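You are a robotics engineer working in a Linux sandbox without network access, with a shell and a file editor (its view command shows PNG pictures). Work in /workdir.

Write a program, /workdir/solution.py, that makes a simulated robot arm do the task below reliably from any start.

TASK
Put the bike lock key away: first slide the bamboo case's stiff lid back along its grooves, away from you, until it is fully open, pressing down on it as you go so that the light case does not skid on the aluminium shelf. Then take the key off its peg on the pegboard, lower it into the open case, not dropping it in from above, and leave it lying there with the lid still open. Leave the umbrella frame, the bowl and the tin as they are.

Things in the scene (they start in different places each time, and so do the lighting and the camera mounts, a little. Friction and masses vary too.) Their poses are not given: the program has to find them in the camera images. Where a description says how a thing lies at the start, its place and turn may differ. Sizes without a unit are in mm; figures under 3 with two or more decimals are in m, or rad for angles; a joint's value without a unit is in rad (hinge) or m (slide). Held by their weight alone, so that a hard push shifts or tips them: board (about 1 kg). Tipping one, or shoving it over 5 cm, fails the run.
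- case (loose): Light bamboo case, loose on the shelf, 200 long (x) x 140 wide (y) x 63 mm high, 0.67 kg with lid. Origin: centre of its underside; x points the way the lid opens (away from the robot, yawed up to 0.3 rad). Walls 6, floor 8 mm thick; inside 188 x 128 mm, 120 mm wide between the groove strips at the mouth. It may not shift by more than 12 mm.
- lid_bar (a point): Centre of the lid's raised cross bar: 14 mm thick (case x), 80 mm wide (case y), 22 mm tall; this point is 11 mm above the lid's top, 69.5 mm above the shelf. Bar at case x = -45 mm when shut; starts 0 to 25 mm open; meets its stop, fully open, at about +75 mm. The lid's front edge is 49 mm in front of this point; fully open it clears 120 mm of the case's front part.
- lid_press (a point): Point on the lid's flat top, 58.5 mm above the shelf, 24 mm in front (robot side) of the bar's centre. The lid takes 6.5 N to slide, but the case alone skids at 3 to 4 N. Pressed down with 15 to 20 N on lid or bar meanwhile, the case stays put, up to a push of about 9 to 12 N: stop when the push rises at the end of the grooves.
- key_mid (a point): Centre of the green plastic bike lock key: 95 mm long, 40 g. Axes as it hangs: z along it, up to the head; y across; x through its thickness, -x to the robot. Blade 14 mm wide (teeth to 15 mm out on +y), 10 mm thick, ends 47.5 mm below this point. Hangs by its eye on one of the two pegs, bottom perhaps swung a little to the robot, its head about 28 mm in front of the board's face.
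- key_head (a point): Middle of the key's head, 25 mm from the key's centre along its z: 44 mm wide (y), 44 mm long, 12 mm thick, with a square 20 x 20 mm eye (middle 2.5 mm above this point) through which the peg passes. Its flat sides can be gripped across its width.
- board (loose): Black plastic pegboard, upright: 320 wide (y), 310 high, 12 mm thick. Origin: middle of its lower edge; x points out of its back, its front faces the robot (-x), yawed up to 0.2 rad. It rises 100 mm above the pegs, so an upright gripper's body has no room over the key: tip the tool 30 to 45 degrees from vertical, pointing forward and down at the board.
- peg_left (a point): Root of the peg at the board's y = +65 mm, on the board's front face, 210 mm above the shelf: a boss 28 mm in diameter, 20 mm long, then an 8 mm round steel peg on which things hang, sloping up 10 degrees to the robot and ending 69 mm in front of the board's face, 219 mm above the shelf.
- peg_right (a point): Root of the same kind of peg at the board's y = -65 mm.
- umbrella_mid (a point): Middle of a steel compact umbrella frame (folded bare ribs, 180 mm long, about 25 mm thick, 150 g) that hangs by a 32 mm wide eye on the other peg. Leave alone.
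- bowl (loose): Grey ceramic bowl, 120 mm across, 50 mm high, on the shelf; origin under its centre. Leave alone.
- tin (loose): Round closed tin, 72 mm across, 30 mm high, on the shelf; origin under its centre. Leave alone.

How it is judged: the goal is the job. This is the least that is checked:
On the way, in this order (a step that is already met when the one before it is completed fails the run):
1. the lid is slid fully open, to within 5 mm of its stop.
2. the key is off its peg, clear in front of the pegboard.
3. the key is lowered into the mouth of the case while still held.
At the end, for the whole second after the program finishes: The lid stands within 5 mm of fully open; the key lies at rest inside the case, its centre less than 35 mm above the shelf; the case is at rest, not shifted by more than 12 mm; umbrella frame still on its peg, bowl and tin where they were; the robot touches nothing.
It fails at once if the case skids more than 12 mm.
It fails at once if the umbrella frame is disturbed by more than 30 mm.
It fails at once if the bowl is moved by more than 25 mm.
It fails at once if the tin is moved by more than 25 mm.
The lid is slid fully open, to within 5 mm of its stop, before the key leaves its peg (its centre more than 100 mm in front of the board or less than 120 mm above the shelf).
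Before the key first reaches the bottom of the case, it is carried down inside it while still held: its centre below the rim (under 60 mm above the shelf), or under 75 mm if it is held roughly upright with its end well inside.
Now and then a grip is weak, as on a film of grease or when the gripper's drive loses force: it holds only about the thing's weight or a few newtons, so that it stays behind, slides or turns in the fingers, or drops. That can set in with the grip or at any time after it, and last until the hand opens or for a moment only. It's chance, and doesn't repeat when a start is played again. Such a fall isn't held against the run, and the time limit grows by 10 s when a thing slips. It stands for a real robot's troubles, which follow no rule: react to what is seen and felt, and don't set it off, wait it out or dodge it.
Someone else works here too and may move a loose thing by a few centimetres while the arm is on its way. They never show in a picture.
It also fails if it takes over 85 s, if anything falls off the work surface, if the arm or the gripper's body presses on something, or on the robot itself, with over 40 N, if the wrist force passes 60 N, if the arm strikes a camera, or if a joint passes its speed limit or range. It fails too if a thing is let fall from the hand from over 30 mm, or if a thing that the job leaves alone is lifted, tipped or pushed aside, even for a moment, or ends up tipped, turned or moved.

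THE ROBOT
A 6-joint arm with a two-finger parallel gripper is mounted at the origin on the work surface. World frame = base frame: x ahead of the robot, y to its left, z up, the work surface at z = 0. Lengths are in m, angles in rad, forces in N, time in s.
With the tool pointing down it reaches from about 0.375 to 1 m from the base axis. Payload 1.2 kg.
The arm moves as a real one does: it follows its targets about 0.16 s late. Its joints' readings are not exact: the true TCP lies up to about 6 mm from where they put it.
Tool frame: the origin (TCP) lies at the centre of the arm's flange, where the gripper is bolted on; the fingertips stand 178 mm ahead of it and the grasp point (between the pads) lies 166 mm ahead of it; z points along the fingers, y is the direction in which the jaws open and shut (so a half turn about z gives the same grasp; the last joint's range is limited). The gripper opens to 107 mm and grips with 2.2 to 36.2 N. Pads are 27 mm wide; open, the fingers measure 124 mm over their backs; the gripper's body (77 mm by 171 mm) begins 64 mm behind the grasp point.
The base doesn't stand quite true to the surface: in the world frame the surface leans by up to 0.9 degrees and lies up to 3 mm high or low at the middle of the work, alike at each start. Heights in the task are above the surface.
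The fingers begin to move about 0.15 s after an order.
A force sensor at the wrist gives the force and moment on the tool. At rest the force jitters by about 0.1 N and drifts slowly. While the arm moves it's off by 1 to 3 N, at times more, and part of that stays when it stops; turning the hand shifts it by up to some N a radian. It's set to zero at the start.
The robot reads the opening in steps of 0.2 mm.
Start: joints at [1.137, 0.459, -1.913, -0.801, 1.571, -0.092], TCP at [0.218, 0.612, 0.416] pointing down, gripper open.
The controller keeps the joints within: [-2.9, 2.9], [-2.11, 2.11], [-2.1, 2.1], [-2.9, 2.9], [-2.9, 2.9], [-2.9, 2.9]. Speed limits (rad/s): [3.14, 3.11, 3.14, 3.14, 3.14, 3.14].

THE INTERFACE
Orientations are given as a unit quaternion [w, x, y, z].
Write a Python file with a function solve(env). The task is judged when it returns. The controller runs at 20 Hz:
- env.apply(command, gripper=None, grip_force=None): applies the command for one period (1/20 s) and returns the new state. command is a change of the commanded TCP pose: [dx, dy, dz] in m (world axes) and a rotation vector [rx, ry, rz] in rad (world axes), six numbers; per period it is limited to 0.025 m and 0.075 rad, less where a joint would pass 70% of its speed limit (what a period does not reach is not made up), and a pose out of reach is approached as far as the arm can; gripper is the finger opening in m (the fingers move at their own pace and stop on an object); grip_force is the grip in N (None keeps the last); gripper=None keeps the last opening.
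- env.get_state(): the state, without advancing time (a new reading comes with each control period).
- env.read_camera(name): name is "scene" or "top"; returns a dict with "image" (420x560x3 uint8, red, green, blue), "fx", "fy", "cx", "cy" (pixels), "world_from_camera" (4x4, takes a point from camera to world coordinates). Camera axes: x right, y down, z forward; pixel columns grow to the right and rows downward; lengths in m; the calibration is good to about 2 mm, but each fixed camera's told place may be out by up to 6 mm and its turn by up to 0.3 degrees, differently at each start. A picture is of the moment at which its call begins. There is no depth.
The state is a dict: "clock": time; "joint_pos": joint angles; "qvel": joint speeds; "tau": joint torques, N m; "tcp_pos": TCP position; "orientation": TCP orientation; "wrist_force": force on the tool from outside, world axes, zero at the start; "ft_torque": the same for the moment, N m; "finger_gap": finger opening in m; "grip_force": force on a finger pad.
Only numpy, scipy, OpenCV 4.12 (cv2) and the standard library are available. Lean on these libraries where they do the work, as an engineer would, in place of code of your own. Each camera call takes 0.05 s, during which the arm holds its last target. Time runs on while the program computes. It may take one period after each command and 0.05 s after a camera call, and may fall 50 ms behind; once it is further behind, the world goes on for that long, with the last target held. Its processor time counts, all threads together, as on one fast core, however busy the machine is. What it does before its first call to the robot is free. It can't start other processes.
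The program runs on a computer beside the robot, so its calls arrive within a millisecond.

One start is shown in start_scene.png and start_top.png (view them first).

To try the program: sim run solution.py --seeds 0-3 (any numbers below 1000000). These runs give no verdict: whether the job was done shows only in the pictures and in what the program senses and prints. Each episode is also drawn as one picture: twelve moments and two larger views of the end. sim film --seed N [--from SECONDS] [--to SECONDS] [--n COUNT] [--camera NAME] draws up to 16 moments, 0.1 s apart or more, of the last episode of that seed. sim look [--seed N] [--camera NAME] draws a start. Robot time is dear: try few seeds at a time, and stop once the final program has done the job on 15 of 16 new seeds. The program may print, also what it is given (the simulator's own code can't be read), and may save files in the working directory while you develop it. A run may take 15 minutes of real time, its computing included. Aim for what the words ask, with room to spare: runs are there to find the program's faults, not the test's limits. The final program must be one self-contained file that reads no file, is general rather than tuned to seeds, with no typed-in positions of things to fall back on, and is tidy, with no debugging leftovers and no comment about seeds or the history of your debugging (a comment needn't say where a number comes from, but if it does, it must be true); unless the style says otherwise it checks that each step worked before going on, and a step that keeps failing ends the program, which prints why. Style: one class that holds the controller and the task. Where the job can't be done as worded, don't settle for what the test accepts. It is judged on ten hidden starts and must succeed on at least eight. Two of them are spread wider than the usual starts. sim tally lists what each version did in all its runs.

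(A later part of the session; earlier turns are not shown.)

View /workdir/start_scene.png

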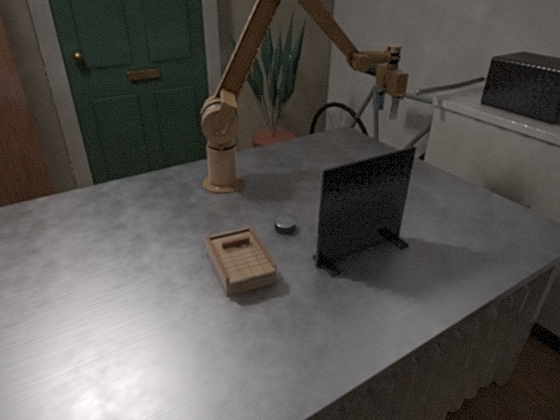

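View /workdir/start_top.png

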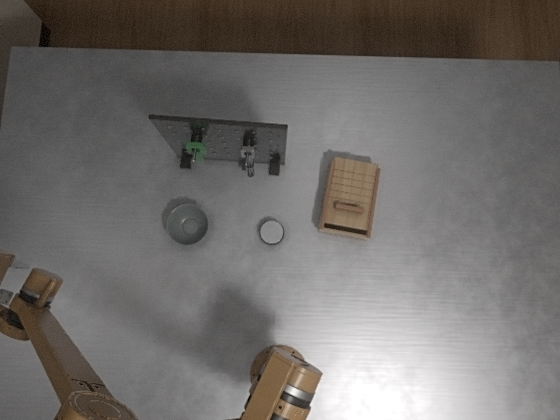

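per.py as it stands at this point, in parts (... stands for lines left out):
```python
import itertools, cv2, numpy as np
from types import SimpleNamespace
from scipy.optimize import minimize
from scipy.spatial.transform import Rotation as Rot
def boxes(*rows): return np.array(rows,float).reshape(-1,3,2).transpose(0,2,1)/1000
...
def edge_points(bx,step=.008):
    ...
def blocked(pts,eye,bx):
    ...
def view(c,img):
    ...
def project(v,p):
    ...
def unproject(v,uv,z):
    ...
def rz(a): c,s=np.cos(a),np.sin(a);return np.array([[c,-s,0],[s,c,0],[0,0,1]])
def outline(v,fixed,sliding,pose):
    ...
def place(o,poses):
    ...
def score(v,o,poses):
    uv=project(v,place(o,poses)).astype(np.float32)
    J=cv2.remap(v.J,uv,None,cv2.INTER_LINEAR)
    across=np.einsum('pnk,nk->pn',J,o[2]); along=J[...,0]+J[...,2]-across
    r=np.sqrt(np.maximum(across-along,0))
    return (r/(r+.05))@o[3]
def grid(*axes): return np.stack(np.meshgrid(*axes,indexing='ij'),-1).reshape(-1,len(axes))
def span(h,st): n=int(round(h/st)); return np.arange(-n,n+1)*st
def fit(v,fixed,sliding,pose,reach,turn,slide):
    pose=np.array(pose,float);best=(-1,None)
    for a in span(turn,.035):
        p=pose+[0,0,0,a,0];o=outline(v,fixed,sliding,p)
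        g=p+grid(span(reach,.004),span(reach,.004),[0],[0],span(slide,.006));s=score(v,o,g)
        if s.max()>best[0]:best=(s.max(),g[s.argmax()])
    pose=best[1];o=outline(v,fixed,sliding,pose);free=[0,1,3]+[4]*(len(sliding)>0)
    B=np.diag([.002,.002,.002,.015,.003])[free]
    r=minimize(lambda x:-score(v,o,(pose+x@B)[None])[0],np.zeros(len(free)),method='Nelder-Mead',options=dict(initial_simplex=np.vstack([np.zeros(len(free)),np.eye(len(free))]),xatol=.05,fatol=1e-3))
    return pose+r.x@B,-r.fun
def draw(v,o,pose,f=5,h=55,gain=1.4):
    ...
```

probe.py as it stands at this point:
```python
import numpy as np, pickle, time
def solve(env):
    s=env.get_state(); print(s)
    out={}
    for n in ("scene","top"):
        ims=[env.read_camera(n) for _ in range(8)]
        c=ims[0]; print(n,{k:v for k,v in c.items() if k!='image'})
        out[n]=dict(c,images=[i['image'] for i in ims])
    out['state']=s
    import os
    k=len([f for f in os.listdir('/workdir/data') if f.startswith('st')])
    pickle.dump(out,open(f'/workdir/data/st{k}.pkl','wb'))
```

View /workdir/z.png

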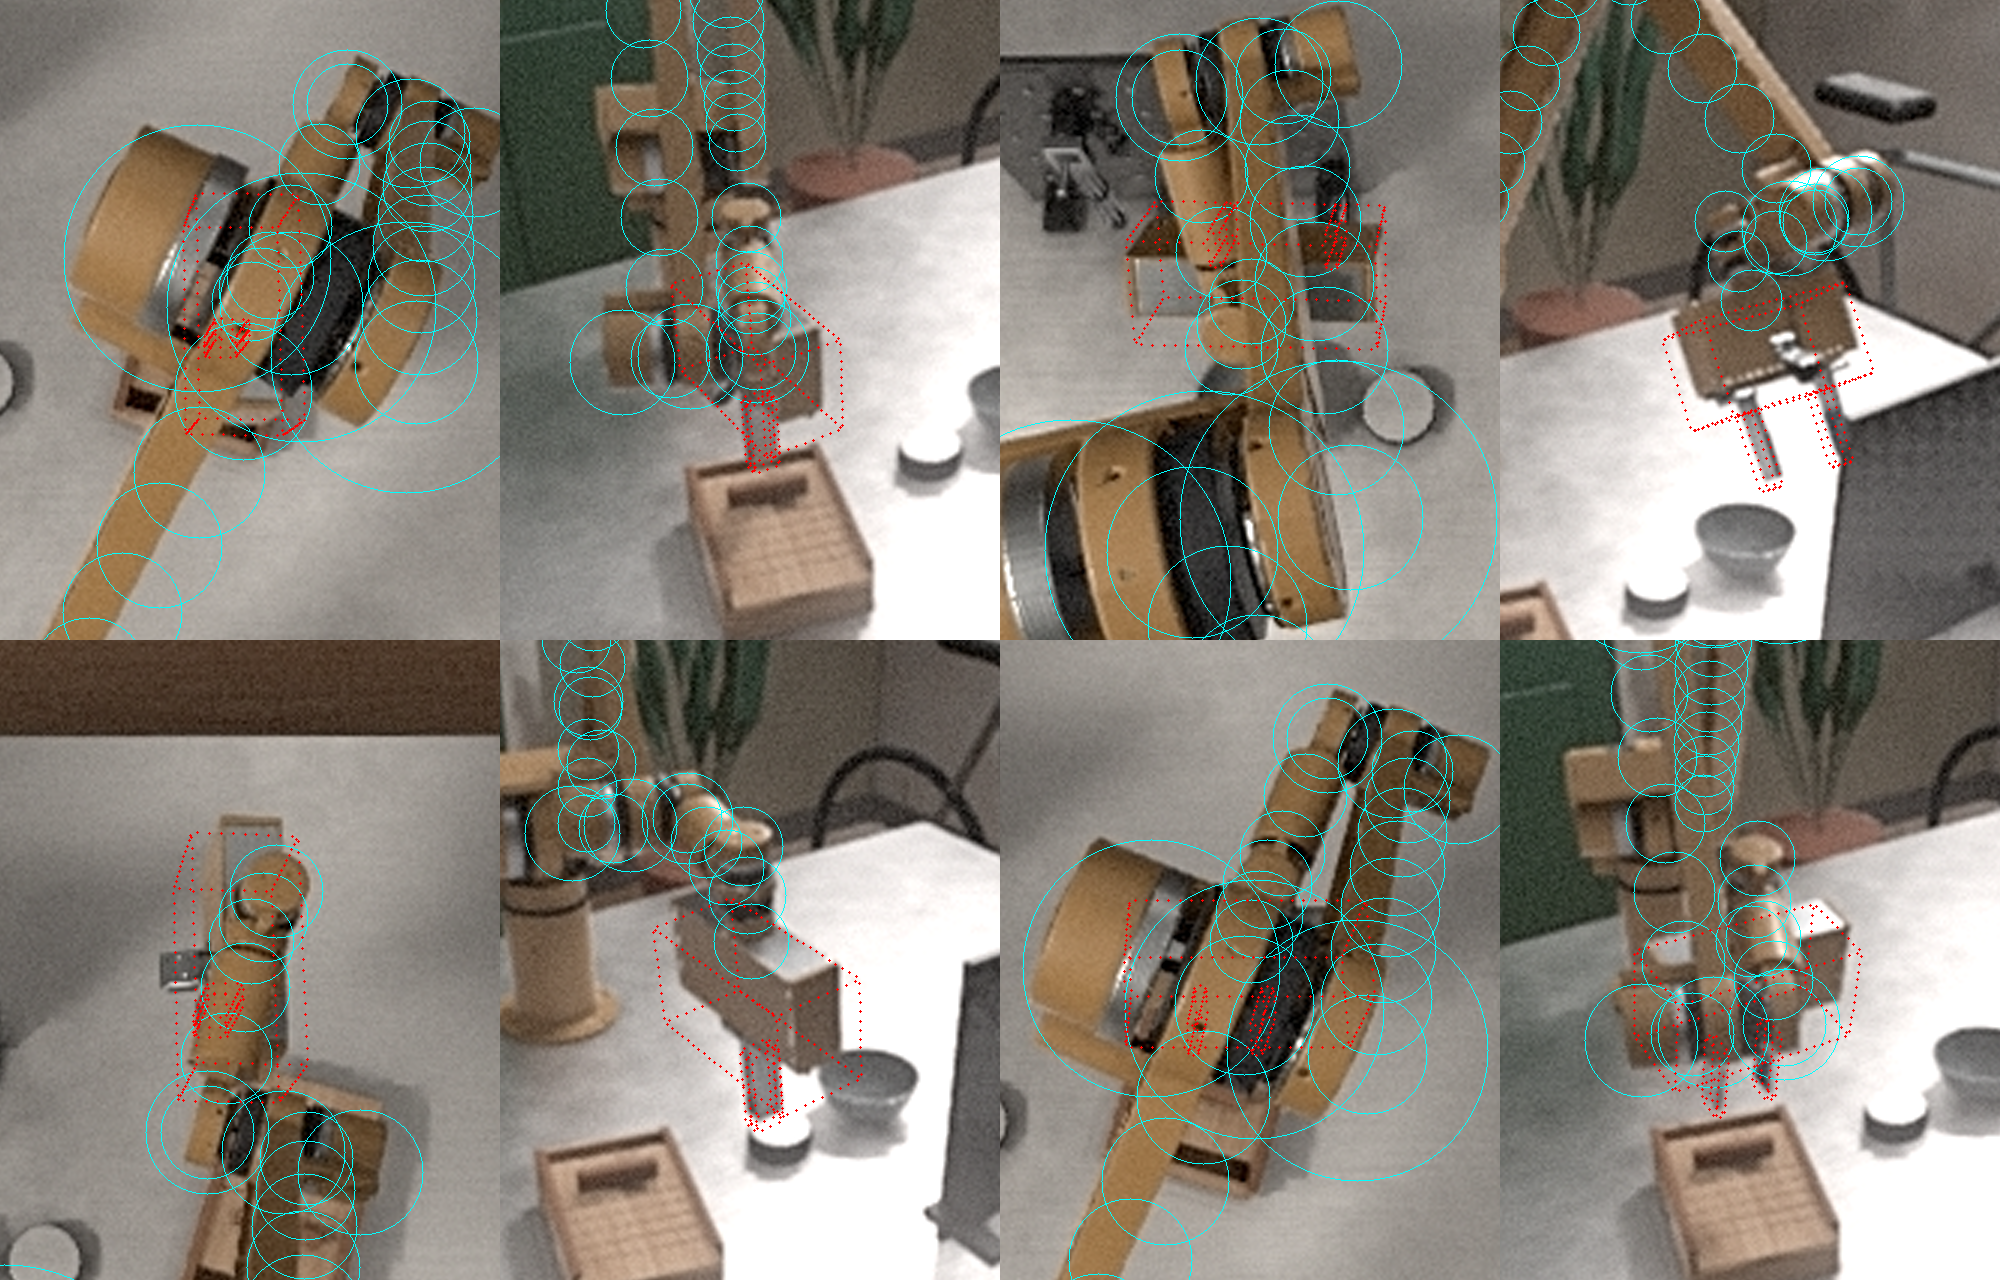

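```bash
cd /workdir; cat > solution.py <<'E'
"""Slide the bamboo case open, take the key off its peg and lay it in the case.

Poses of the case and the board are arrays [x, y, z, yaw, lid travel]. The key's frame has
its origin in the middle of its head. Hand positions are those of the grasp point.
"""
import itertools
from types import SimpleNamespace

import cv2
import numpy as np
from scipy.ndimage import map_coordinates
from scipy.optimize import least_squares, minimize
from scipy.spatial import cKDTree
from scipy.spatial.transform import Rotation as Rot


def boxes(*rows):
    """Rows of (x0, x1, y0, y1, z0, z1) in mm, as an array of low and high corners in m."""
    return np.array(rows, float).reshape(-1, 3, 2).transpose(0, 2, 1) / 1000


DT = 0.05
UP = np.array([0.0, 0.0, 1.0])

# Arm and hand
SHOULDER, UPPER_ARM, FOREARM, WRIST_LINK, FLANGE, SIDE_OFFSET = 0.2636, 0.5184, 0.3791, 0.1538, 0.0402, 0.06
TOOL_MOUNT = Rot.from_matrix([[0, -1, 0], [0, 0, -1], [1, 0, 0]])
JOINT_RANGE = np.array([2.8, 2.0, 2.05, 2.65, 2.8, 2.8])
GRASP, TIP, FINGER = 0.166, 0.012, 0.0085
HAND_BODY = boxes((-24, 24, -86, 86, -160, -64), (-56, -24, -16, 16, -100, -64))

# Case
CASE_WALLS = boxes((-100, 100, -70, 70, 0, 8), (-100, 100, 60, 70, 0, 63), (-100, 100, -70, -60, 0, 63),
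                   (-100, -94, -70, 70, 0, 61), (94, 100, -70, 70, 0, 53.5))
CASE_LID = boxes((-94, 96, -63, 63, 53.5, 58.5), (-52, -38, -40, 40, 58.5, 80.5))
LID_TOP, BAR_FACE, LID_TRAVEL, CASE_FLOOR = 0.0585, -0.052, 0.120, 0.008
PRESS = 18.5

# Board and key
BOARD = boxes((-6, 6, -160, 160, 0, 310), (-40, 58, 115, 146, 0, 6), (-40, 58, -146, -115, 0, 6))
BOARD_FACE, PEG_Y, PEG_END, PEG_SLOPE = -0.006, 0.065, -0.075, np.radians(10)
HANGING_HEAD = np.array([-0.034, 0.0, 0.2035])
KEY = boxes((-6, 6, -22, 22, 12.5, 22), (-6, 6, -22, 22, -22, -7.5), (-6, 6, -22, -10, -22, 22),
            (-6, 6, 10, 22, -22, 22), (-5, 5, -8, 10, -72.5, -22))
KEY_TIP = np.array([0.0, 0.0, -0.0725])
HEAD_WIDTH = 0.044
PEG_TILT = np.radians(40)
GRIP = 25.0
NO_BOXES = boxes()


# ---------------------------------------------------------------- geometry

def about(axis, angle):
    return Rot.from_euler(axis, angle)


def hand_rotation(yaw, tilt=0.0, spin=0.0):
    """Fingers down, tipped forward by tilt; without spin the jaws move across the heading."""
    return Rot.from_euler("ZYZ", [yaw, np.pi - tilt, spin])


def to_world(pose, point):
    return about("z", pose[3]).apply(point) + pose[:3]


def to_local(pose, point):
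    return about("z", -pose[3]).apply(point - pose[:3])


def grid(*axes):
    return np.stack(np.meshgrid(*axes, indexing="ij"), -1).reshape(-1, len(axes))


def span(half, step):
    count = round(half / step)
    return np.arange(-count, count + 1) * step


def fill(solids, step):
    """Points throughout the boxes, their faces included."""
    return np.vstack([grid(*[np.linspace(a, b, 2 + int((b - a) / step)) for a, b in zip(*box)])
                      for box in solids])


def box_edges(solids, step=0.008):
    """Points along the boxes' edges, with each one's direction and the index of its box."""
    points, directions, owners = [], [], []
    for index, box in enumerate(solids):
        for axis, i, j in itertools.product(range(3), (0, 1), (0, 1)):
            count = int((box[1, axis] - box[0, axis]) / step)
            edge = np.tile(np.roll([0, box[i, (axis + 1) % 3], box[j, (axis + 2) % 3]], axis), (count, 1))
            edge[:, axis] = np.linspace(*box[:, axis], 2 * count + 1)[1::2]
            points.append(edge)
            directions += [np.eye(3)[axis]] * count
            owners += [index] * count
    return np.vstack(points), np.array(directions), np.array(owners)


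def box_distance(points, solids):
    """Signed distance from each point to the nearest box."""
    beyond = np.abs(points[:, None] - solids.mean(1)) - (solids[:, 1] - solids[:, 0]) / 2
    return (np.linalg.norm(np.maximum(beyond, 0), axis=2) + np.minimum(beyond.max(2), 0)).min(1)


def behind_boxes(points, eye, solids):
    ray = (eye - points)[:, None] + 1e-9
    low = (solids[:, 0] + 3e-4 - points[:, None]) / ray
    high = (solids[:, 1] - 3e-4 - points[:, None]) / ray
    enter, leave = np.minimum(low, high).max(2), np.maximum(low, high).min(2)
    return ((enter < leave) & (leave > 0)).any(1)


def case_boxes(pose):
    return np.concatenate([CASE_WALLS, CASE_LID + [pose[4], 0, 0]])


# ---------------------------------------------------------------- kinematics

def arm_frames(joints):
    """Elbow, wrist and hand pivot positions, the pitch axis and the hand's rotation."""
    base = about("z", joints[0])
    pitches = np.cumsum([joints[1], -joints[2], joints[3]])
    links = np.c_[np.sin(pitches), np.zeros(3), np.cos(pitches)] * [[UPPER_ARM], [FOREARM], [WRIST_LINK]]
    elbow, wrist, pivot = base.apply(np.cumsum(links, 0) + [0, SIDE_OFFSET, SHOULDER])
    rotation = base * Rot.from_euler("YZY", [pitches[2], joints[4], -joints[5]]) * TOOL_MOUNT
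    return elbow, wrist, pivot, base.apply([0, 1, 0]), rotation


def forward(joints):
    _, _, pivot, _, rotation = arm_frames(joints)
    return pivot + rotation.apply(UP) * (FLANGE + GRASP), rotation


def inverse(position, rotation):
    """Joints with the wrist folded back (joint 5 negative), or None if out of range."""
    pivot = position - rotation.apply(UP) * (FLANGE + GRASP)
    reach = np.sqrt(pivot[0] ** 2 + pivot[1] ** 2 - SIDE_OFFSET ** 2)
    base = np.arctan2(pivot[1], pivot[0]) - np.arctan2(SIDE_OFFSET, reach)
    pitch, swing, roll = (about("z", -base) * rotation * TOOL_MOUNT.inv()).as_euler("YZY") + [np.pi, 0, np.pi]
    out, up = reach - WRIST_LINK * np.sin(pitch), pivot[2] - SHOULDER - WRIST_LINK * np.cos(pitch)
    cosine = (out ** 2 + up ** 2 - UPPER_ARM ** 2 - FOREARM ** 2) / (2 * UPPER_ARM * FOREARM)
    bend = np.arccos(np.clip(cosine, -1, 1))
    lean = np.arctan2(out, up) - np.arctan2(FOREARM * np.sin(bend), UPPER_ARM + FOREARM * np.cos(bend))
    joints = (np.array([base, lean, -bend, pitch - lean - bend, -swing, -roll]) + np.pi) % (2 * np.pi) - np.pi
    return joints if cosine < 0.97 and (np.abs(joints) < JOINT_RANGE).all() else None


def arm_balls(joints):
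    """Centres and radii of balls that cover the arm up to the flange."""
    elbow, wrist, pivot, side, rotation = arm_frames(joints)
    tool = rotation.apply(UP)
    links = [(SHOULDER * UP + SIDE_OFFSET * side, elbow, 0.035),
             (elbow - 0.06 * side, elbow + 0.05 * side, 0.065),
             (elbow - 0.06 * side, wrist - 0.06 * side, 0.03),
             (wrist - 0.10 * side, wrist, 0.038),
             (wrist, pivot, 0.03),
             (pivot - 0.04 * tool, pivot + 0.04 * tool, 0.03)]
    balls = np.vstack([np.linspace([*a, r], [*b, r], 2 + int(np.linalg.norm(b - a) / r)) for a, b, r in links])
    return balls[:, :3], balls[:, 3]


def finger_boxes(gap):
    inner, outer = gap * 500, (gap / 2 + FINGER) * 1000
    return boxes((-13.5, 13.5, inner, outer, -64, 12), (-13.5, 13.5, -outer, -inner, -64, 12))


# ---------------------------------------------------------------- pictures

def make_view(shots, shift, state):
    """Average the shots of one camera and work out the picture's edges and colours."""
    shot = shots[0]
    image = cv2.GaussianBlur(np.mean([s["image"] for s in shots], 0, dtype=np.float32), (0, 0), 0.6)
    mixed = cv2.transform(image, np.float32([[1 / 3, 1 / 3, 1 / 3], [1.5, 0, -1.5], [-0.75, 1.5, -0.75]]))
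    dx, dy = (cv2.Sobel(mixed, cv2.CV_32F, *order, scale=1 / 8) for order in ((1, 0), (0, 1)))
    tensor = cv2.merge([cv2.transform(a * b, np.ones((1, 3), np.float32)) for a, b in ((dx, dx), (dx, dy), (dy, dy))])
    tensor /= (cv2.blur(mixed[..., 0], (9, 9))[..., None] + 15) ** 2
    colour = np.log(image + 8)
    colour -= np.median(colour[160:330:4, 100:460:4], axis=(0, 1))
    red, green, blue = cv2.split(colour)
    frame = shot["world_from_camera"]
    return SimpleNamespace(
        image=image, tensor=tensor, warm=red - blue > 0.25, green=green - np.maximum(red, blue) > 0.17,
        axes=frame[:3, :3], eye=frame[:3, 3] + shift, focal=np.array([shot["fx"], shot["fy"]]),
        centre=np.array([shot["cx"], shot["cy"]]), joints=state["joint_pos"], gap=state["finger_gap"])


def project(view, points):
    seen = (points - view.eye) @ view.axes
    return seen[..., :2] / seen[..., 2:] * view.focal + view.centre


def unproject(view, pixel, height):
    ray = view.axes @ np.append((pixel - view.centre) / view.focal, 1)
    return view.eye + ray * (height - view.eye[2]) / ray[2]


def behind_robot(view, points):
    centres, radii = arm_balls(view.joints)
    rays = points - view.eye
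    rays /= np.linalg.norm(rays, axis=1, keepdims=True)
    centres = centres - view.eye
    hidden = ((centres ** 2).sum(1) - (rays @ centres.T) ** 2 < (radii + 0.005) ** 2).any(1)
    position, rotation = forward(view.joints)
    hand = np.concatenate([HAND_BODY, finger_boxes(view.gap)])
    back = rotation.inv()
    return hidden | behind_boxes(back.apply(points - position), back.apply(view.eye - position), hand)


def blobs(mask):
    """Area and centroid of each connected patch."""
    closed = cv2.morphologyEx(mask.astype(np.uint8), cv2.MORPH_CLOSE, np.ones((5, 5), np.uint8))
    _, _, stats, centroids = cv2.connectedComponentsWithStats(closed)
    return list(zip(stats[1:, cv2.CC_STAT_AREA], centroids[1:]))


def box_model(fixed, sliding=NO_BOXES):
    points, directions, owners = box_edges(np.concatenate([fixed, sliding]))
    return SimpleNamespace(fixed=fixed, sliding=sliding, points=points, directions=directions,
                           slides=owners >= len(fixed))


def outline(view, model, pose):
    """The model's edge points that the camera sees at this pose, and how to weigh them."""
    solids = np.concatenate([model.fixed, model.sliding + [pose[4], 0, 0]])
    points = model.points + np.outer(model.slides, [pose[4], 0, 0])
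    world = to_world(pose, points)
    corners = points[:, None, None] + grid(*[[-4e-4, 4e-4]] * 3)[:, None]
    buried = ((corners > solids[:, 0]) & (corners < solids[:, 1])).all(3).any(2).sum(1)
    facing = (buried != 4) & (buried != 8) & ~behind_boxes(points, to_local(pose, view.eye), solids)
    along = project(view, to_world(pose, points + 1e-3 * model.directions)) - project(view, world)
    length = np.linalg.norm(along, axis=1)
    u, v = along.T / length
    seen = facing & ~behind_robot(view, world)
    return SimpleNamespace(points=model.points[seen], slides=model.slides[seen],
                           across=np.c_[v * v - u * u, -4 * u * v, u * u - v * v][seen],
                           weights=length[seen] / length[facing].sum())


def edge_support(view, edges, poses):
    """For each pose, from 0 to 1, how much of the outline lies on edges that run its way."""
    x = edges.points[:, 0] + edges.slides * poses[:, 4:]
    y, z = edges.points[:, 1:].T
    cos, sin = np.cos(poses[:, 3:4]), np.sin(poses[:, 3:4])
    world = np.stack([cos * x - sin * y + poses[:, :1], sin * x + cos * y + poses[:, 1:2], z + poses[:, 2:3]], -1)
    tensor = cv2.remap(view.tensor, project(view, world).astype(np.float32), None, cv2.INTER_LINEAR)
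    strength = np.sqrt(np.maximum(np.einsum("pnk,nk->pn", tensor, edges.across), 0))
    return strength / (strength + 0.05) @ edges.weights


def fit_outline(view, model, guess, reach, turn=0.0, slide=0.0):
    """Best pose around the guess, and its support as a share of the visible outline."""
    support, pose = 0.0, guess
    for angle in span(turn, 0.04):
        turned = guess + [0, 0, 0, angle, 0]
        edges = outline(view, model, turned)
        if edges.weights.sum() < 0.35:
            continue
        poses = turned + grid(span(reach, 0.004), span(reach, 0.004), [0], [0], span(slide, 0.005))
        scores = edge_support(view, edges, poses)
        if scores.max() > support:
            support, pose = scores.max(), poses[scores.argmax()]
    if support == 0:
        return guess, 0.0
    edges = outline(view, model, pose)
    steps = np.diag([0.002, 0.002, 0, 0.015, 0.003])[[0, 1, 3, 4] if slide else [0, 1, 3]]
    simplex = np.eye(len(steps) + 1, len(steps), -1)
    best = minimize(lambda x: -edge_support(view, edges, (pose + x @ steps)[None])[0], simplex[0],
                    method="Nelder-Mead", options={"initial_simplex": simplex, "xatol": 0.05, "fatol": 1e-3})
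    return pose + best.x @ steps, -best.fun / edges.weights.sum()


MODELS = {"case": box_model(CASE_WALLS, CASE_LID), "board": box_model(BOARD)}


class KeyStower:
    """The arm's controller and the task."""

    def __init__(self, env):
        cv2.setNumThreads(1)
        self.env = env
        self.state = env.get_state()
        self.position, self.rotation = self.measured()
        self.zero = np.zeros(6)
        self.camera_shift = {"top": np.zeros(3), "scene": np.zeros(3)}
        self.poses, self.scene_bias = {}, {}
        self.peg_y = None
        self.lookout = inverse(np.array([0.10, 0.39, 0.27]), hand_rotation(1.25, 0.35))

    # ------------------------------------------------------------ motion and touch

    def report(self, text):
        print(f"{self.state['clock']:5.1f} s  {text}")

    def measured(self):
        rotation = Rot.from_quat(self.state["orientation"], scalar_first=True)
        return self.state["tcp_pos"] + GRASP * rotation.apply(UP), rotation

    def step(self, position=None, rotation=None, gap=None, grip=None):
        position = self.position if position is None else position
        rotation = self.rotation if rotation is None else rotation
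        shift = position - self.position - GRASP * (rotation.apply(UP) - self.rotation.apply(UP))
        self.state = self.env.apply(np.r_[shift, (rotation * self.rotation.inv()).as_rotvec()], gap, grip)
        self.position, self.rotation = position, rotation

    def wait(self, seconds, gap=None, grip=None):
        for _ in range(round(seconds / DT)):
            self.step(gap=gap, grip=grip)

    def settle(self):
        """Come to rest in free space and take over whatever the arm did not follow."""
        self.wait(0.25)
        for _ in range(20):
            if np.abs(self.state["qvel"]).max() < 0.008:
                break
            self.step()
        position, rotation = self.measured()
        if np.linalg.norm(position - self.position) > 0.0015 or (rotation * self.rotation.inv()).magnitude() > 0.005:
            self.position, self.rotation = position, rotation

    def follow(self, path, speed=0.4, gap=None, stop=None):
        """Follow path(0..1) with a smooth start and end. False if stop() cut it short."""
        samples = [path(u) for u in np.linspace(0, 1, 9)]
        seconds = 0.25
        for (p0, r0), (p1, r1) in zip(samples, samples[1:]):
            flange = p1 - p0 - GRASP * (r1.apply(UP) - r0.apply(UP))
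            length = max(np.linalg.norm(p1 - p0), np.linalg.norm(flange))
            seconds = max(seconds, 12 * length / speed, 12 * (r1 * r0.inv()).magnitude() / 1.35)
        for u in np.linspace(0, 1, int(seconds / DT) + 2)[1:]:
            self.step(*path(u * u * (3 - 2 * u)), gap=gap)
            if stop and stop():
                return False
        return True

    def move(self, position, rotation=None, **options):
        start, turned = self.position, self.rotation
        rotation = turned if rotation is None else rotation
        if inverse(position, rotation) is None:
            raise RuntimeError(f"the arm cannot reach {position.round(3)}")
        turn = (rotation * turned.inv()).as_rotvec()
        return self.follow(lambda u: (start + u * (position - start), Rot.from_rotvec(u * turn) * turned), **options)

    def swing(self, joints, start=None, **options):
        """Move along a straight line in joint space."""
        start = inverse(self.position, self.rotation) if start is None else start
        if start is None or joints is None:
            raise RuntimeError("the arm cannot reach the next pose")
        return self.follow(lambda u: forward(start + u * (joints - start)), **options)

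    def wrench(self):
        return np.r_[self.state["wrist_force"], self.state["ft_torque"]]

    def tare(self):
        readings = []
        for _ in range(4):
            self.step()
            readings.append(self.wrench())
        self.zero = np.mean(readings, 0)

    def force(self):
        return (self.wrench() - self.zero)[:3]

    def side_force(self):
        """Force across the fingertips, from the moment, which is far quieter than the force."""
        return np.cross((self.wrench() - self.zero)[3:], self.rotation.apply(UP)) / (GRASP + TIP / 2)

    def creep(self, direction, distance, speed, touched):
        """Advance until touched(); returns where the hand was then, or None."""
        for _ in range(int(distance / speed / DT) + 4):
            self.step(self.position + direction * speed * DT)
            if touched():
                return self.measured()[0]
        return None

    def fold_wrist(self):
        """Swing the wrist over: in its starting posture the hand cannot get near the base."""
        for _ in range(3):
            self.swing(self.lookout, start=self.state["joint_pos"], gap=0.0)
            self.settle()
            if np.abs(self.state["joint_pos"] - self.lookout).max() < 0.3:
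                return
        raise RuntimeError("the wrist did not fold over")

    # ------------------------------------------------------------ looking

    def look(self, camera, count=2):
        shots = [self.env.read_camera(camera) for _ in range(count)]
        return make_view(shots, self.camera_shift[camera], self.state)

    def find_case(self, view):
        fits = []
        for area, centroid in blobs(view.warm):
            spot = unproject(view, centroid, 0.04)
            metres_per_pixel = (spot - view.eye) @ view.axes[:, 2] / view.focal[0]
            if 0.02 < area * metres_per_pixel ** 2 < 0.05 and not behind_robot(view, spot[None])[0]:
                guess = np.array([spot[0], spot[1], 0, 0, 0.012])
                fits.append(fit_outline(view, MODELS["case"], guess, 0.016, 0.44, 0.015))
        return max(fits, key=lambda fit: fit[1], default=(None, 0))

    def find_board(self, view):
        """The board's pose, its support and the peg that the key hangs on."""
        fits = []
        for area, centroid in sorted(blobs(view.green), key=lambda blob: -blob[0])[:2]:
            if area < 50:
                continue
            head = unproject(view, centroid, HANGING_HEAD[2])
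            for peg_y, yaw in itertools.product((-PEG_Y, PEG_Y), span(0.36, 0.06)):
                origin = head - about("z", yaw).apply(HANGING_HEAD + [0, peg_y, 0])
                guess = np.array([*origin, yaw, 0])
                poses = guess + grid(span(0.016, 0.004), span(0.012, 0.004), [0], [-0.02, 0, 0.02], [0])
                scores = edge_support(view, outline(view, MODELS["board"], guess), poses)
                fits.append((scores.max(), poses[scores.argmax()], peg_y))
        if not fits:
            return None, 0, None
        _, guess, peg_y = max(fits, key=lambda fit: fit[0])
        return *fit_outline(view, MODELS["board"], guess, 0.008), peg_y

    def survey(self):
        """Find the case and the board from above, and tie the scene camera to that view."""
        for _ in range(3):
            top, scene = self.look("top", 3), self.look("scene", 3)
            case, case_support = self.find_case(top)
            board, board_support, self.peg_y = self.find_board(top)
            if min(case_support, board_support) > 0.4:
                break
        else:
            raise RuntimeError("the case, or the board with the key on it, is not to be seen")
        self.poses = {"case": case, "board": board}
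        beside, _ = fit_outline(scene, MODELS["case"], case, 0.028, 0, 0.005)
        self.camera_shift["scene"] += (case - beside)[:3]
        scene.eye += (case - beside)[:3]
        for name, pose in self.poses.items():
            self.scene_bias[name] = fit_outline(scene, MODELS[name], pose, 0.012, 0.04)[0] - pose
        self.report(f"case at {case.round(3)}, board at {board.round(3)}")

    def has_moved(self, name, view=None):
        """Check a thing's place with the scene camera, and follow it if it has been moved."""
        view = view or self.look("scene")
        expected = self.poses[name] + self.scene_bias[name]
        pose, support = fit_outline(view, MODELS[name], expected, 0.004)
        wider, wider_support = fit_outline(view, MODELS[name], expected, 0.06, 0.08)
        if wider_support > support + 0.04:
            pose, support = fit_outline(view, MODELS[name], wider, 0.012, 0.24)
        change = pose - expected
        self.report(f"DBG {name} {(change*1e3).round(1)} {support:.2f} {wider_support:.2f}")
        if support < 0.4 or (np.linalg.norm(change[:2]) < 0.005 and abs(change[3]) < 0.04):
            return False
        self.poses[name] = self.poses[name] + change
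        self.report(f"the {name} has been moved by {1000 * np.linalg.norm(change[:2]):.0f} mm")
        return True

    def correct_cameras(self, error):
        """Shift everything seen by the error that a touch has revealed."""
        for shift in self.camera_shift.values():
            shift += error
        for pose in self.poses.values():
            pose[:3] += error

    # ------------------------------------------------------------ the lid

    def before_bar(self, distance, height):
        """Place of the shut hand, its fingers that far from the bar and that high above the lid."""
        case = self.poses["case"]
        return to_world(case, [BAR_FACE + case[4] - FINGER - distance, 0, LID_TOP + TIP + height])

    def touch_bar(self):
        """Come down in front of the bar and feel for it. Returns the place of the touch."""
        setback = 0.013
        for _ in range(6):
            yaw = self.poses["case"][3]
            ahead = about("z", yaw).apply([1, 0, 0])
            self.move(self.before_bar(setback, 0.045), hand_rotation(yaw, 0, np.pi / 2), speed=0.25)
            self.settle()
            if self.has_moved("case"):
                continue
            self.tare()
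            if not self.move(self.before_bar(setback, 0.012), speed=0.04, stop=lambda: self.force()[2] > 3):
                setback += 0.012
                continue
            self.wait(0.2)
            self.tare()
            touch = self.creep(ahead, setback + 0.018, 0.008, lambda: self.side_force() @ ahead < -0.4)
            if touch is not None:
                self.step(touch - 0.0015 * ahead)
                return touch
        raise RuntimeError("the lid's bar could not be felt")

    def slide_lid(self):
        """Press on the lid just in front of the bar and push it to its stop."""
        touch = self.touch_bar()
        ahead, left, _ = about("z", self.poses["case"][3]).as_matrix().T
        landing = self.creep(-UP, 0.03, 0.01, lambda: self.force()[2] > 2)
        if landing is None:
            raise RuntimeError("the lid is not where it was seen")
        expected = self.before_bar(0, 0)
        error = ahead * ((touch - expected) @ ahead) + UP * (landing - expected)[2]
        self.correct_cameras(error)
        self.report(f"DBG touch error {(error*1e3).round(1)}")
        self.step(landing)
        for _ in range(30):
            self.step(self.position + UP * np.clip(0.00003 * (self.force()[2] - PRESS), -0.0004, 0.0004))
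        remaining = LID_TRAVEL - self.poses["case"][4]
        self.report(f"DBG remaining {remaining}")
        for i in range(300):
            travel = (self.measured()[0] - touch) @ ahead
            if travel > remaining + 0.005:
                break
            speed = min(0.035, 0.002 * (i + 1), max(0.008, (remaining - travel - 0.012) * 1.5))
            self.step(self.position + ahead * speed * DT
                      + UP * np.clip(0.00003 * (self.force()[2] - PRESS), -0.0004, 0.0004))
            if i % 2 == 0 or travel > remaining - 0.015:
                print("DBG", round(travel * 1e3, 1), round((self.position - touch) @ ahead * 1e3, 1), (np.array([ahead, left, UP]) @ self.force()).round(1), (np.array([ahead, left]) @ self.side_force()).round(2), round(self.position[2] * 1e3, 1), round(self.measured()[0][2] * 1e3, 1))
        self.move(self.measured()[0] - 0.002 * ahead + 0.005 * UP, speed=0.03)
        self.move(self.position + 0.1 * UP, speed=0.25)

    def run(self):
        self.fold_wrist()
        self.survey()
        case = self.poses["case"]
        self.swing(inverse(self.before_bar(0.013, 0.17), hand_rotation(case[3], 0.1, np.pi / 2)))
        self.slide_lid()
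        board = self.poses["board"]
        self.move(to_world(board, HANGING_HEAD + [-0.09, self.peg_y, 0.01]), hand_rotation(board[3], PEG_TILT), gap=0.08)
        self.settle()
        for n in ("top", "scene"):
            g = self.poses["case"].copy(); g[4] = 0.11
            p, s = fit_outline(self.look(n), MODELS["case"], g, 0.012, 0, 0.02)
            print("DBG", n, ((p - self.poses["case"] - (n == "scene") * self.scene_bias["case"]) * 1e3).round(1), p[4], s)
        self.has_moved("board")


def solve(env):
    try:
        KeyStower(env).run()
    except RuntimeError as reason:
        print(f"Stopped: {reason}")
E
cat > mk.sh <<'E'
#!/bin/bash
# builds dev.py = solution.py + logging wrapper (+ optional extra file)
cat solution.py wrap.py $1 > dev.py
E
cat > wrap.py <<'E'

import pickle, os
class _Env:
    def __init__(s, env): s.e=env; s.log=[]; s.pics=[]
    def apply(s,c,g=None,f=None):
        st=s.e.apply(c,g,f); s.log.append(dict(st,cmd=np.array(c))); return st
    def get_state(s): return s.e.get_state()
    def read_camera(s,n):
        c=s.e.read_camera(n); s.pics.append((n,s.log[-1] if s.log else None,c)); return c
_solve=solve
def solve(env):
    w=_Env(env)
    try: _solve(w)
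    finally:
        k=len([f for f in os.listdir('/workdir/data') if f.startswith('run')])
        print('log',k); pickle.dump((w.log,w.pics),open(f'/workdir/data/run{k}.pkl','wb'))
E
chmod +x mk.sh; ./mk.sh; python3 -c "
from solution import *
print(inverse(np.array([0.10, 0.39, 0.27]), hand_rotation(1.25, 0.35)))
print(inverse(np.array([0.40, -0.15, 0.24]), hand_rotation(0, 0.1,1.57)),inverse(np.array([0.6, -0.25, 0.24]), hand_rotation(0, 0.1,1.57)),inverse(np.array([0.7, -0.25, 0.17]), hand_rotation(0, 0.,1.57)))
print(forward([1.137, 0.459, -1.913, -0.801, 1.571, -0.092])[0])"
```

```text
[ 1.15298542  0.34276562 -1.8987407   2.12239812 -1.60401637 -0.09116642]
[-0.52408602  0.54745936 -1.73558439  2.34269483 -1.62077596  1.04808116] None None
[0.21756207 0.61251819 0.2498448 ]
```

```bash
cd /workdir; python3 - <<'E'
s=open('solution.py').read()
s=s.replace("[2.8, 2.0, 2.05, 2.65, 2.8, 2.8]","[2.8, 2.0, 2.08, 2.8, 2.8, 2.8]")
s=s.replace("(-5, 5, -8, 10, -72.5, -22))","(-5, 5, -9, 9, -72.5, -22))")
s=s.replace("""KEY_TIP = np.array([0.0, 0.0, -0.0725])
HEAD_WIDTH = 0.044
PEG_TILT = np.radians(40)
GRIP = 25.0
NO_BOXES = boxes()
""","""KEY_TIP, KEY_MIDDLE, KEY_TOP = -0.0725, -0.025, 0.022
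HEAD_WIDTH, BLADE_WIDTH = 0.044, 0.022
FIRM_GRIP, LIGHT_GRIP = 25.0, 3.5

# Things to leave alone
BOWL_PROFILE = np.array([[0, 3], [26, 3], [46, 24], [58, 49]]) / 1000
BOWL_RIM, TIN_RIM = (0.060, 0.050), (0.036, 0.030)
NO_BOXES = boxes()
""")
s=s.replace("LID_TOP, BAR_FACE, LID_TRAVEL, CASE_FLOOR = 0.0585, -0.052, 0.120, 0.008","LID_TOP, BAR_FACE, LID_TRAVEL, CASE_FLOOR, MOUTH_MIDDLE = 0.0585, -0.052, 0.120, 0.008, -0.035")
s=s.replace('''# ---------------------------------------------------------------- kinematics
''','''def peg_boxes(key_peg_y):
    """Both pegs, and the umbrella frame under the one that the key is not on."""
    peg, umbrella = boxes((-76, -6, -14, 14, 196, 226), (-56, -6, -18, 18, 20, 230))
    side = np.array([0, key_peg_y, 0])
    return np.array([peg + side, peg - side, umbrella - side])


def bowl_distance(points):
    profile = np.c_[np.hypot(points[:, 0], points[:, 1]), points[:, 2]][:, None] - BOWL_PROFILE[:-1]
    pieces = np.diff(BOWL_PROFILE, axis=0)
    share = np.clip((profile * pieces).sum(2) / (pieces ** 2).sum(1), 0, 1)
    return np.linalg.norm(profile - share[..., None] * pieces, axis=2).min(1) - 0.003


def tin_distance(points):
    return np.maximum(np.hypot(points[:, 0], points[:, 1]) - TIN_RIM[0], points[:, 2] - TIN_RIM[1])


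# ---------------------------------------------------------------- kinematics
''')
s=s.replace('''# ---------------------------------------------------------------- pictures
''','''def tip_corners(rotation, gap=0.0):
    """The fingertips' outer corners, in world axes from the grasp point."""
    return rotation.apply(grid([-0.0135, 0.0135], [-gap / 2 - FINGER, gap / 2 + FINGER], [TIP]))


# ---------------------------------------------------------------- pictures
''')
s=s.replace('''def outline(view''','''def ring_model(radius, height):
    turns = about("z", np.linspace(0, 2 * np.pi, 32, endpoint=False))
    return SimpleNamespace(fixed=NO_BOXES, sliding=NO_BOXES, points=turns.apply([radius, 0, height]),
                           directions=turns.apply([0, 1, 0]), slides=np.zeros(len(turns), bool))


def outline(view''')
a=s.index('MODELS = {');b=s.index('class KeyStower')
s=s[:a]+'''def key_silhouette(view, around, radius):
    """The green patch near a point: its border pixels and every pixel's distance from it."""
    region = np.zeros(view.green.shape, np.uint8)
    pixels = radius * view.focal[0] / np.linalg.norm(around - view.eye)
    cv2.circle(region, project(view, around).astype(int).tolist(), int(pixels), 1, -1)
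    mask = cv2.morphologyEx(region & view.green, cv2.MORPH_OPEN, np.ones((2, 2), np.uint8))
    mask = cv2.dilate(mask, np.ones((3, 3), np.uint8)) & view.green
    border = np.argwhere(mask - cv2.erode(mask, None))[:, ::-1]
    return SimpleNamespace(view=view, area=int(mask.sum()), border=border,
                           distance=cv2.distanceTransform(1 - mask, cv2.DIST_L2, 3))


def fit_key(silhouettes, place, start, hidden, prior):
    """Fit place(x) -> (position, rotation) to green silhouettes. Returns the cost and x."""
    def key_points(x):
        position, rotation = place(x)
        return rotation.apply(KEY_EDGES) + position

    def residuals(x):
        points = key_points(x)
        misfits = [prior(x, points)]
        for silhouette, seen in zip(silhouettes, visible):
            pixels = project(silhouette.view, points)
            misfits.append(cKDTree(pixels).query(silhouette.border)[0])
            misfits.append(0.6 * map_coordinates(silhouette.distance, pixels[seen].T[::-1], order=1, mode="nearest"))
        return np.concatenate(misfits)

    for _ in range(2):
        visible = [~hidden(silhouette.view, key_points(start)) for silhouette in silhouettes]
        fit = least_squares(residuals, start, loss="soft_l1", max_nfev=10, ftol=0.01,
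                            jac=lambda x: approx_fprime(x, residuals, 0.1))
        start = fit.x
    return fit.cost, fit.x


MODELS = {"case": box_model(CASE_WALLS, CASE_LID), "board": box_model(BOARD),
          "bowl": ring_model(*BOWL_RIM), "tin": ring_model(*TIN_RIM)}
KEY_EDGES = box_edges(KEY, 0.0055)[0]
BODY_POINTS = fill(HAND_BODY, 0.02)


'''+s[b:]
s=s.replace("import least_squares, minimize","import approx_fprime, least_squares, minimize")
s=s.replace("        self.peg_y = None\n","        self.peg_y = None\n        self.held = None  # the key's position and rotation in the hand\n")
a=s.index('    def swing(');b=s.index('    def wrench(')
s=s[:a]+'''    def obstacle_distance(self, points):
        """Distance from each point to the nearest known thing on the shelf."""
        poses = self.poses
        distances = [box_distance(to_local(poses["case"], points), case_boxes(poses["case"])),
                     box_distance(to_local(poses["board"], points), np.concatenate([BOARD, peg_boxes(self.peg_y)]))]
        for name, distance in (("bowl", bowl_distance), ("tin", tin_distance)):
            if name in poses:
                distances.append(distance(points - poses[name][:3]))
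        return np.min(distances, 0)

    def clearance(self, joints, gap, with_key=False):
        """Least room around the arm, the hand and the key in it."""
        if joints is None or (np.abs(joints) > JOINT_RANGE).any():
            return -1.0
        position, rotation = forward(joints)
        hand = [BODY_POINTS, fill(finger_boxes(gap), 0.014)]
        if with_key:
            hand.append(self.held[1].apply(KEY_EDGES[::5]) + self.held[0])
        centres, radii = arm_balls(joints)
        distances = self.obstacle_distance(np.vstack([centres, rotation.apply(np.vstack(hand)) + position]))
        distances[:len(radii)] -= radii
        return distances.min()

    def travel(self, position, rotation, gap=None, stop=None):
        """Go somewhere in joint space, drawing in towards the base as far as clearance needs."""
        start, goal = self.state["joint_pos"] if stop is False else inverse(self.position, self.rotation), inverse(position, rotation)
        if start is None or goal is None:
            raise RuntimeError(f"the arm cannot reach {position.round(3)}")
        opening, with_key = max(gap or 0, self.state["finger_gap"]), self.held is not None
        wanted = min(0.035, *(0.8 * self.clearance(end, opening, with_key) for end in (start, goal)))
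        straight = np.linspace(start, goal, 4)
        drawn_in = np.array([start, [start[0], *self.lookout[1:4], *start[4:]],
                             [goal[0], *self.lookout[1:4], *goal[4:]], goal])
        for share in (0, 0.3, 0.6, 0.9, 1.2, 1.5):
            curve = BPoly((straight + share * (drawn_in - straight))[:, None], [0, 1])
            if all(self.clearance(q, opening, with_key) > wanted for q in curve(np.linspace(0, 1, 22)[1:-1])):
                arrived = self.follow(lambda u: forward(curve(u)), 0.45, gap, stop)
                self.settle()
                return arrived
        raise RuntimeError(f"there is no clear way to {position.round(3)}")

'''.replace('self.state["joint_pos"] if stop is False else ','')+s[b:]
s=s.replace("from scipy.ndimage","from scipy.interpolate import BPoly\nfrom scipy.ndimage")
s=s.replace('''            self.swing(self.lookout, start=self.state["joint_pos"], gap=0.0)
''','''            start = self.state["joint_pos"]
            self.follow(lambda u: forward(start + u * (self.lookout - start)), gap=0.0)
''')
a=s.index('    # ------------------------------------------------------------ the lid');b=s.index('def solve')
s=s[:a]+'''    def hidden(self, view, points):
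        """Which points the robot, the case or the board hides from a camera."""
        case, board = self.poses["case"], self.poses["board"]
        return (behind_robot(view, points)
                | behind_boxes(to_local(case, points), to_local(case, view.eye), case_boxes(case))
                | behind_boxes(to_local(board, points), to_local(board, view.eye), BOARD))

    # ------------------------------------------------------------ the lid

    def before_bar(self, rotation, distance, height):
        """Place of the shut hand, its tips that far from the bar and that high above the lid."""
        case = self.poses["case"]
        corners = tip_corners(about("z", -case[3]) * rotation)
        return to_world(case, [BAR_FACE + case[4] - corners[:, 0].max() - distance, 0,
                               LID_TOP - corners[:, 2].min() + height])

    def pushing_rotation(self):
        """The most upright hand that can follow the bar all the way."""
        for tilt in (0, 0.15, 0.3, 0.45, 0.6):
            rotation = hand_rotation(self.poses["case"][3], tilt, np.pi / 2)
            ends = itertools.product((0.025, self.poses["case"][4] - LID_TRAVEL - 0.025), (0, 0.06))
            if all(inverse(self.before_bar(rotation, *end), rotation) is not None for end in ends):
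                return rotation
        raise RuntimeError("the lid is out of reach")

    def touch_bar(self):
        """Come down in front of the bar and feel for it. Returns the place of the touch."""
        setback = 0.014
        for _ in range(6):
            rotation = self.pushing_rotation()
            self.travel(self.before_bar(rotation, setback, 0.055), rotation, gap=0.0)
            if self.has_moved("case"):
                continue
            self.tare()
            ahead = about("z", self.poses["case"][3]).apply([1, 0, 0])
            if self.move(self.before_bar(rotation, setback, 0.011), speed=0.05, stop=lambda: self.force()[2] > 3):
                self.wait(0.2)
                self.tare()
                touch = self.creep(ahead, setback + 0.018, 0.008, lambda: self.side_force() @ ahead < -0.35)
                if touch is not None:
                    self.step(touch - 0.0015 * ahead)
                    return touch
            else:
                setback += 0.01
            self.move(self.position + 0.04 * UP)
        raise RuntimeError("the lid's bar could not be felt")

    def press_correction(self):
        return UP * np.clip(0.00003 * (self.force()[2] - PRESS), -0.0004, 0.0004)

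    def slide_lid(self):
        """Press on the lid just in front of the bar and push it to its stop."""
        touch = self.touch_bar()
        ahead, left, _ = about("z", self.poses["case"][3]).as_matrix().T
        landing = self.creep(-UP, 0.03, 0.01, lambda: self.force()[2] > 2)
        if landing is None:
            raise RuntimeError("the lid is not where it was seen")
        expected = self.before_bar(self.rotation, 0, 0)
        error = ahead * ((touch - expected) @ ahead) + UP * (landing - expected)[2]
        self.correct_cameras(error)
        self.report(f"DBG touch error {(error*1e3).round(1)} tilt {self.rotation.apply(UP).round(2)}")
        self.step(landing)
        for _ in range(30):
            self.step(self.position + self.press_correction())
            print("DBG", self.force().round(1), round(self.position[2] * 1e3, 1), round(self.measured()[0][2] * 1e3, 1))
        remaining = LID_TRAVEL - self.poses["case"][4]
        self.report(f"DBG remaining {remaining}")
        for i in range(300):
            travel = (self.measured()[0] - touch) @ ahead
            if travel > remaining + 0.005:
                break
            speed = min(0.035, 0.002 * (i + 1), max(0.008, (remaining - travel - 0.012) * 1.5))
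            self.step(self.position + ahead * speed * DT + self.press_correction())
            if i % 3 == 0 or travel > remaining - 0.008:
                print("DBG", round(travel * 1e3, 1), round((self.position - touch) @ ahead * 1e3, 1), (np.array([ahead, left, UP]) @ self.force()).round(1), (np.array([ahead, left]) @ self.side_force()).round(2), round(self.position[2] * 1e3, 1), round(self.measured()[0][2] * 1e3, 1))
        self.move(self.measured()[0] - 0.002 * ahead + 0.005 * UP, speed=0.03)
        self.move(self.position + 0.05 * UP, speed=0.25)

    def run(self):
        self.fold_wrist()
        self.survey()
        self.slide_lid()
        board = self.poses["board"]
        self.travel(to_world(board, HANGING_HEAD + [-0.09, self.peg_y, 0.01]), hand_rotation(board[3], 0.6), gap=0.08)
        for n in ("top", "scene"):
            g = self.poses["case"].copy(); g[4] = 0.11
            p, s = fit_outline(self.look(n), MODELS["case"], g, 0.012, 0, 0.02)
            print("DBG", n, ((p - self.poses["case"] - (n == "scene") * self.scene_bias["case"]) * 1e3).round(1), p[4], s)
        self.has_moved("board")


'''+s[b:]
open('solution.py','w').write(s)
E
./mk.sh; sim run dev.py --seeds 0
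```

```text
seed 0: ran (27.75 s, 1.1 s of it while the program computed)
  peaks (forces smoothed over 0.04 s; joint_speed as a share of its limit): {'wrist_N': 22.64, 'joint_speed': 0.37}
  printed:
      5.0 s  case at [ 0.453 -0.152  0.    -0.299  0.023], board at [ 0.625  0.26  -0.     0.007  0.   ]
      9.9 s  DBG case [ 0.1  0.2  0.  -1.9  0. ] 0.64 0.64
     14.4 s  DBG touch error [-8.1  2.5 -1.7] tilt [ 0. -0. -1.]
    DBG [ 1.7 -0.9 10.3] 68.6 68.8
    DBG [ 2.  -1.2 10.1] 68.3 68.8
    DBG [ 2.  -1.1  9.8] 68.1 68.8
    DBG [ 1.9 -1.2  9.9] 67.8 68.8
    DBG [ 2.  -1.2  9.8] 67.6 68.8
    DBG [ 2.1 -1.   9.7] 67.3 68.8
    DBG [ 1.9 -1.1  9.6] 67.0 68.8
    DBG [ 2.  -1.  10.8] 66.8 68.8
    DBG [ 2.3 -1.4 12.8] 66.5 68.7
    DBG [ 2.1 -1.2 15.1] 66.4 68.7
    DBG [ 1.9 -1.3 16.4] 66.3 68.7
    DBG [ 2.1 -1.  17.5] 66.2 68.6
    DBG [ 2.2 -1.2 18.2] 66.2 68.6
    DBG [ 2.  -1.1 18.8] 66.2 68.6
    DBG [ 2.2 -1.2 18.9] 66.2 68.6
    DBG [ 2.2 -1.3 19.2] 66.2 68.6
    DBG [ 2.3 -1.3 19.2] 66.2 68.6
    DBG [ 2.  -1.  18.9] 66.2 68.6
    DBG [ 1.7 -1.3 19. ] 66.2 68.6
    DBG [ 2.2 -1.3 19. ] 66.2 68.6
    DBG [ 2.  -1.4 19.1] 66.3 68.6
    DBG [ 2.2 -1.1 19.1] 66.3 68.6
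    DBG [ 2.2 -1.3 19.2] 66.3 68.6
    DBG [ 2.1 -1.2 19. ] 66.3 68.6
    DBG [ 2.3 -1.1 19. ] 66.3 68.6
    DBG [ 2.2 -1.4 19.3] 66.4 68.6
    DBG [ 2.1 -1.3 19.2] 66.4 68.6
    DBG [ 2.2 -1.1 19.1] 66.4 68.6
    DBG [ 2.2 -1.4 18.9] 66.4 68.6
    DBG [ 2.3 -1.1 18.7] 66.4 68.6
     16.0 s  DBG remaining 0.09673978647257024
    DBG -1.5 -1.4 [ 2.4 -0.4 18.7] [ 2.7  -0.66] 66.4 68.6
    DBG -1.5 -0.5 [ 1.2 -0.4 16.9] [ 1.35 -0.45] 66.4 68.7
    DBG -1.4 1.3 [-1.8  0.1 16.4] [-1.79 -0.17] 66.2 68.7
    DBG -1.4 4.0 [-6.9  0.  16. ] [-7.34 -0.15] 66.0 68.7
    DBG -0.4 7.6 [-7.1  0.3 17.5] [-7.8   0.02] 65.9 68.6
    DBG 2.9 12.1 [-7.4  0.6 17.8] [-7.71  0.31] 65.8 68.6
    DBG 7.2 17.3 [-6.9  0.9 17.5] [-7.72  0.64] 65.8 68.6
    DBG 12.2 22.6 [-6.8  0.6 18.2] [-7.76  0.89] 65.7 68.5
    DBG 17.4 27.8 [-6.9  1.2 17.4] [-7.85  0.89] 65.8 68.5
    DBG 22.7 33.1 [-7.   1.3 17.2] [-7.71  1.07] 65.7 68.4
    DBG 28.0 38.3 [-7.2  2.4 16.7] [-7.85  1.32] 65.5 68.4
    DBG 33.3 43.6 [-7.9  1.9 18.2] [-7.83  1.52] 65.4 68.3
    DBG 38.6 48.8 [-7.   1.8 18.5] [-7.8  1.8] 65.4 68.3
    DBG 43.9 54.1 [-7.3  2.8 18.8] [-7.73  1.87] 65.3 68.2
    DBG 49.2 59.3 [-7.   2.7 17.6] [-7.76  2.02] 65.3 68.2
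    DBG 54.5 64.6 [-7.1  2.3 17.3] [-7.79  2.26] 65.2 68.2
    DBG 59.7 69.8 [-7.7  2.6 18.3] [-7.86  2.35] 65.2 68.1
    DBG 65.0 74.6 [-7.6  3.1 18.3] [-7.75  2.54] 65.1 68.1
    DBG 70.0 78.3 [-7.1  2.9 18.1] [-7.81  2.61] 65.1 68.0
    DBG 74.1 81.0 [-7.1  3.4 17.8] [-7.75  2.76] 65.0 68.0
    DBG 77.1 82.9 [-6.7  2.5 17.7] [-7.64  2.88] 65.0 68.0
    DBG 79.3 84.3 [-6.9  3.2 18.3] [-7.72  2.96] 64.9 68.0
    DBG 80.9 85.5 [-7.1  3.  17.7] [-7.77  2.93] 64.9 67.9
    DBG 82.2 86.7 [-7.4  3.  18. ] [-7.7  3. ] 64.8 67.9
    DBG 83.4 87.9 [-6.7  3.7 18.4] [-7.64  3.05] 64.8 67.9
    DBG 84.6 89.1 [-6.8  3.3 18.5] [-7.69  3.06] 64.8 67.9
    DBG 85.8 90.3 [-6.9  3.1 18.3] [-7.71  3.14] 64.8 67.9
    DBG 87.0 91.5 [-6.7  3.5 17.8] [-7.68  3.2 ] 64.8 67.9
    DBG 88.3 92.7 [-7.3  3.2 18.5] [-7.67  3.16] 64.8 67.9
    DBG 89.1 93.5 [-6.7  3.3 18.3] [-7.72  3.15] 64.7 67.9
    DBG 89.5 93.9 [-7.   2.8 18.6] [-7.64  3.07] 64.7 67.9
    DBG 89.9 94.3 [-6.8  3.3 18.3] [-7.6   3.18] 64.7 67.9
    DBG 90.3 94.7 [-6.8  3.  18.1] [-7.67  3.15] 64.7 67.9
    DBG 90.7 95.1 [-7.   3.1 18.2] [-7.69  3.15] 64.7 67.9
    DBG 91.1 95.5 [-6.7  3.4 18.1] [-7.71  3.13] 64.7 67.9
    DBG 91.5 95.9 [-6.5  3.6 17.9] [-7.69  3.28] 64.7 67.9
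    DBG 91.9 96.3 [-6.6  3.7 17.8] [-7.69  3.24] 64.7 67.9
    DBG 92.3 96.7 [-6.9  3.4 18. ] [-7.63  3.29] 64.7 67.9
    DBG 92.7 97.1 [-7.3  3.5 18.4] [-7.75  3.32] 64.6 67.8
    DBG 93.1 97.5 [-7.1  3.4 18.4] [-7.69  3.31] 64.6 67.8
    DBG 93.5 97.9 [-7.   3.5 18.4] [-7.75  3.27] 64.6 67.8
    DBG 93.9 98.3 [-7.5  3.3 18. ] [-7.73  3.27] 64.6 67.8
    DBG 94.3 98.7 [-6.7  3.3 18. ] [-7.75  3.31] 64.6 67.8
    DBG 94.7 99.1 [-7.3  3.6 18.6] [-7.74  3.29] 64.6 67.8
    DBG 95.1 99.5 [-6.9  3.3 18.5] [-7.76  3.27] 64.6 67.8
    DBG 95.5 99.9 [-6.9  3.9 18.3] [-7.75  3.29] 64.6 67.8
    DBG 95.9 100.3 [-6.8  3.6 18.7] [-7.73  3.34] 64.6 67.8
    DBG 96.3 100.7 [-6.3  3.4 19. ] [-7.76  3.39] 64.6 67.8
    DBG 96.7 101.1 [-6.8  3.8 18.7] [-7.72  3.38] 64.6 67.8
    DBG 97.1 101.5 [-7.5  4.  18. ] [-7.8   3.39] 64.6 67.8
    DBG 97.5 101.9 [-7.2  3.7 18.7] [-7.73  3.46] 64.6 67.8
    DBG 97.9 102.3 [-7.1  4.  18.6] [-7.75  3.51] 64.6 67.8
    DBG 98.3 102.7 [-8.8  3.3 17.2] [-9.53  2.97] 64.6 67.8
    DBG 98.6 103.1 [-9.5  3.1 18.1] [-10.33   2.8 ] 64.6 67.8
    DBG 98.6 103.5 [-10.4   3.7  17.6] [-11.57   2.84] 64.6 67.8
    DBG 98.6 103.9 [-11.6   3.4  17.8] [-12.83   2.8 ] 64.5 67.8
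    DBG 98.7 104.3 [-10.    3.   18.6] [-10.79   2.06] 64.5 67.8
    DBG 99.2 104.7 [-11.8   2.8  17.5] [-13.16   2.18] 64.5 67.8
    DBG 99.6 105.1 [-12.3   3.1  18.6] [-13.41   2.02] 64.5 67.8
    DBG 99.6 105.5 [-13.5   2.8  18.5] [-14.75   1.96] 64.5 67.8
    DBG 99.6 105.9 [-12.4   2.1  19.9] [-13.5    1.51] 64.5 67.8
    DBG 100.0 106.3 [-12.5   1.9  19.6] [-13.34   1.18] 64.5 67.8
    DBG 100.6 106.7 [-12.7   1.8  18.8] [-13.37   1.2 ] 64.6 67.8
    DBG 101.0 107.1 [-12.4   1.6  18.4] [-13.37   1.07] 64.6 67.8
    DBG 101.4 107.5 [-12.1   1.4  19. ] [-13.39   0.85] 64.6 67.8
    DBG top [ 6.9 -1.9  0.   3.8 94.9] 0.11812284189624489 0.6488414058743297
    DBG scene [ 5.5 -1.8  0.  -2.5 96.8] 0.1200445115353054 0.6571435908873657
     26.0 s  DBG board [ 0.3 -0.4  0.   2.6  0. ] 0.74 0.74
    log 0
seed 0 drawn, picture: /workdir/pics/film_15_0.png
1 run
```

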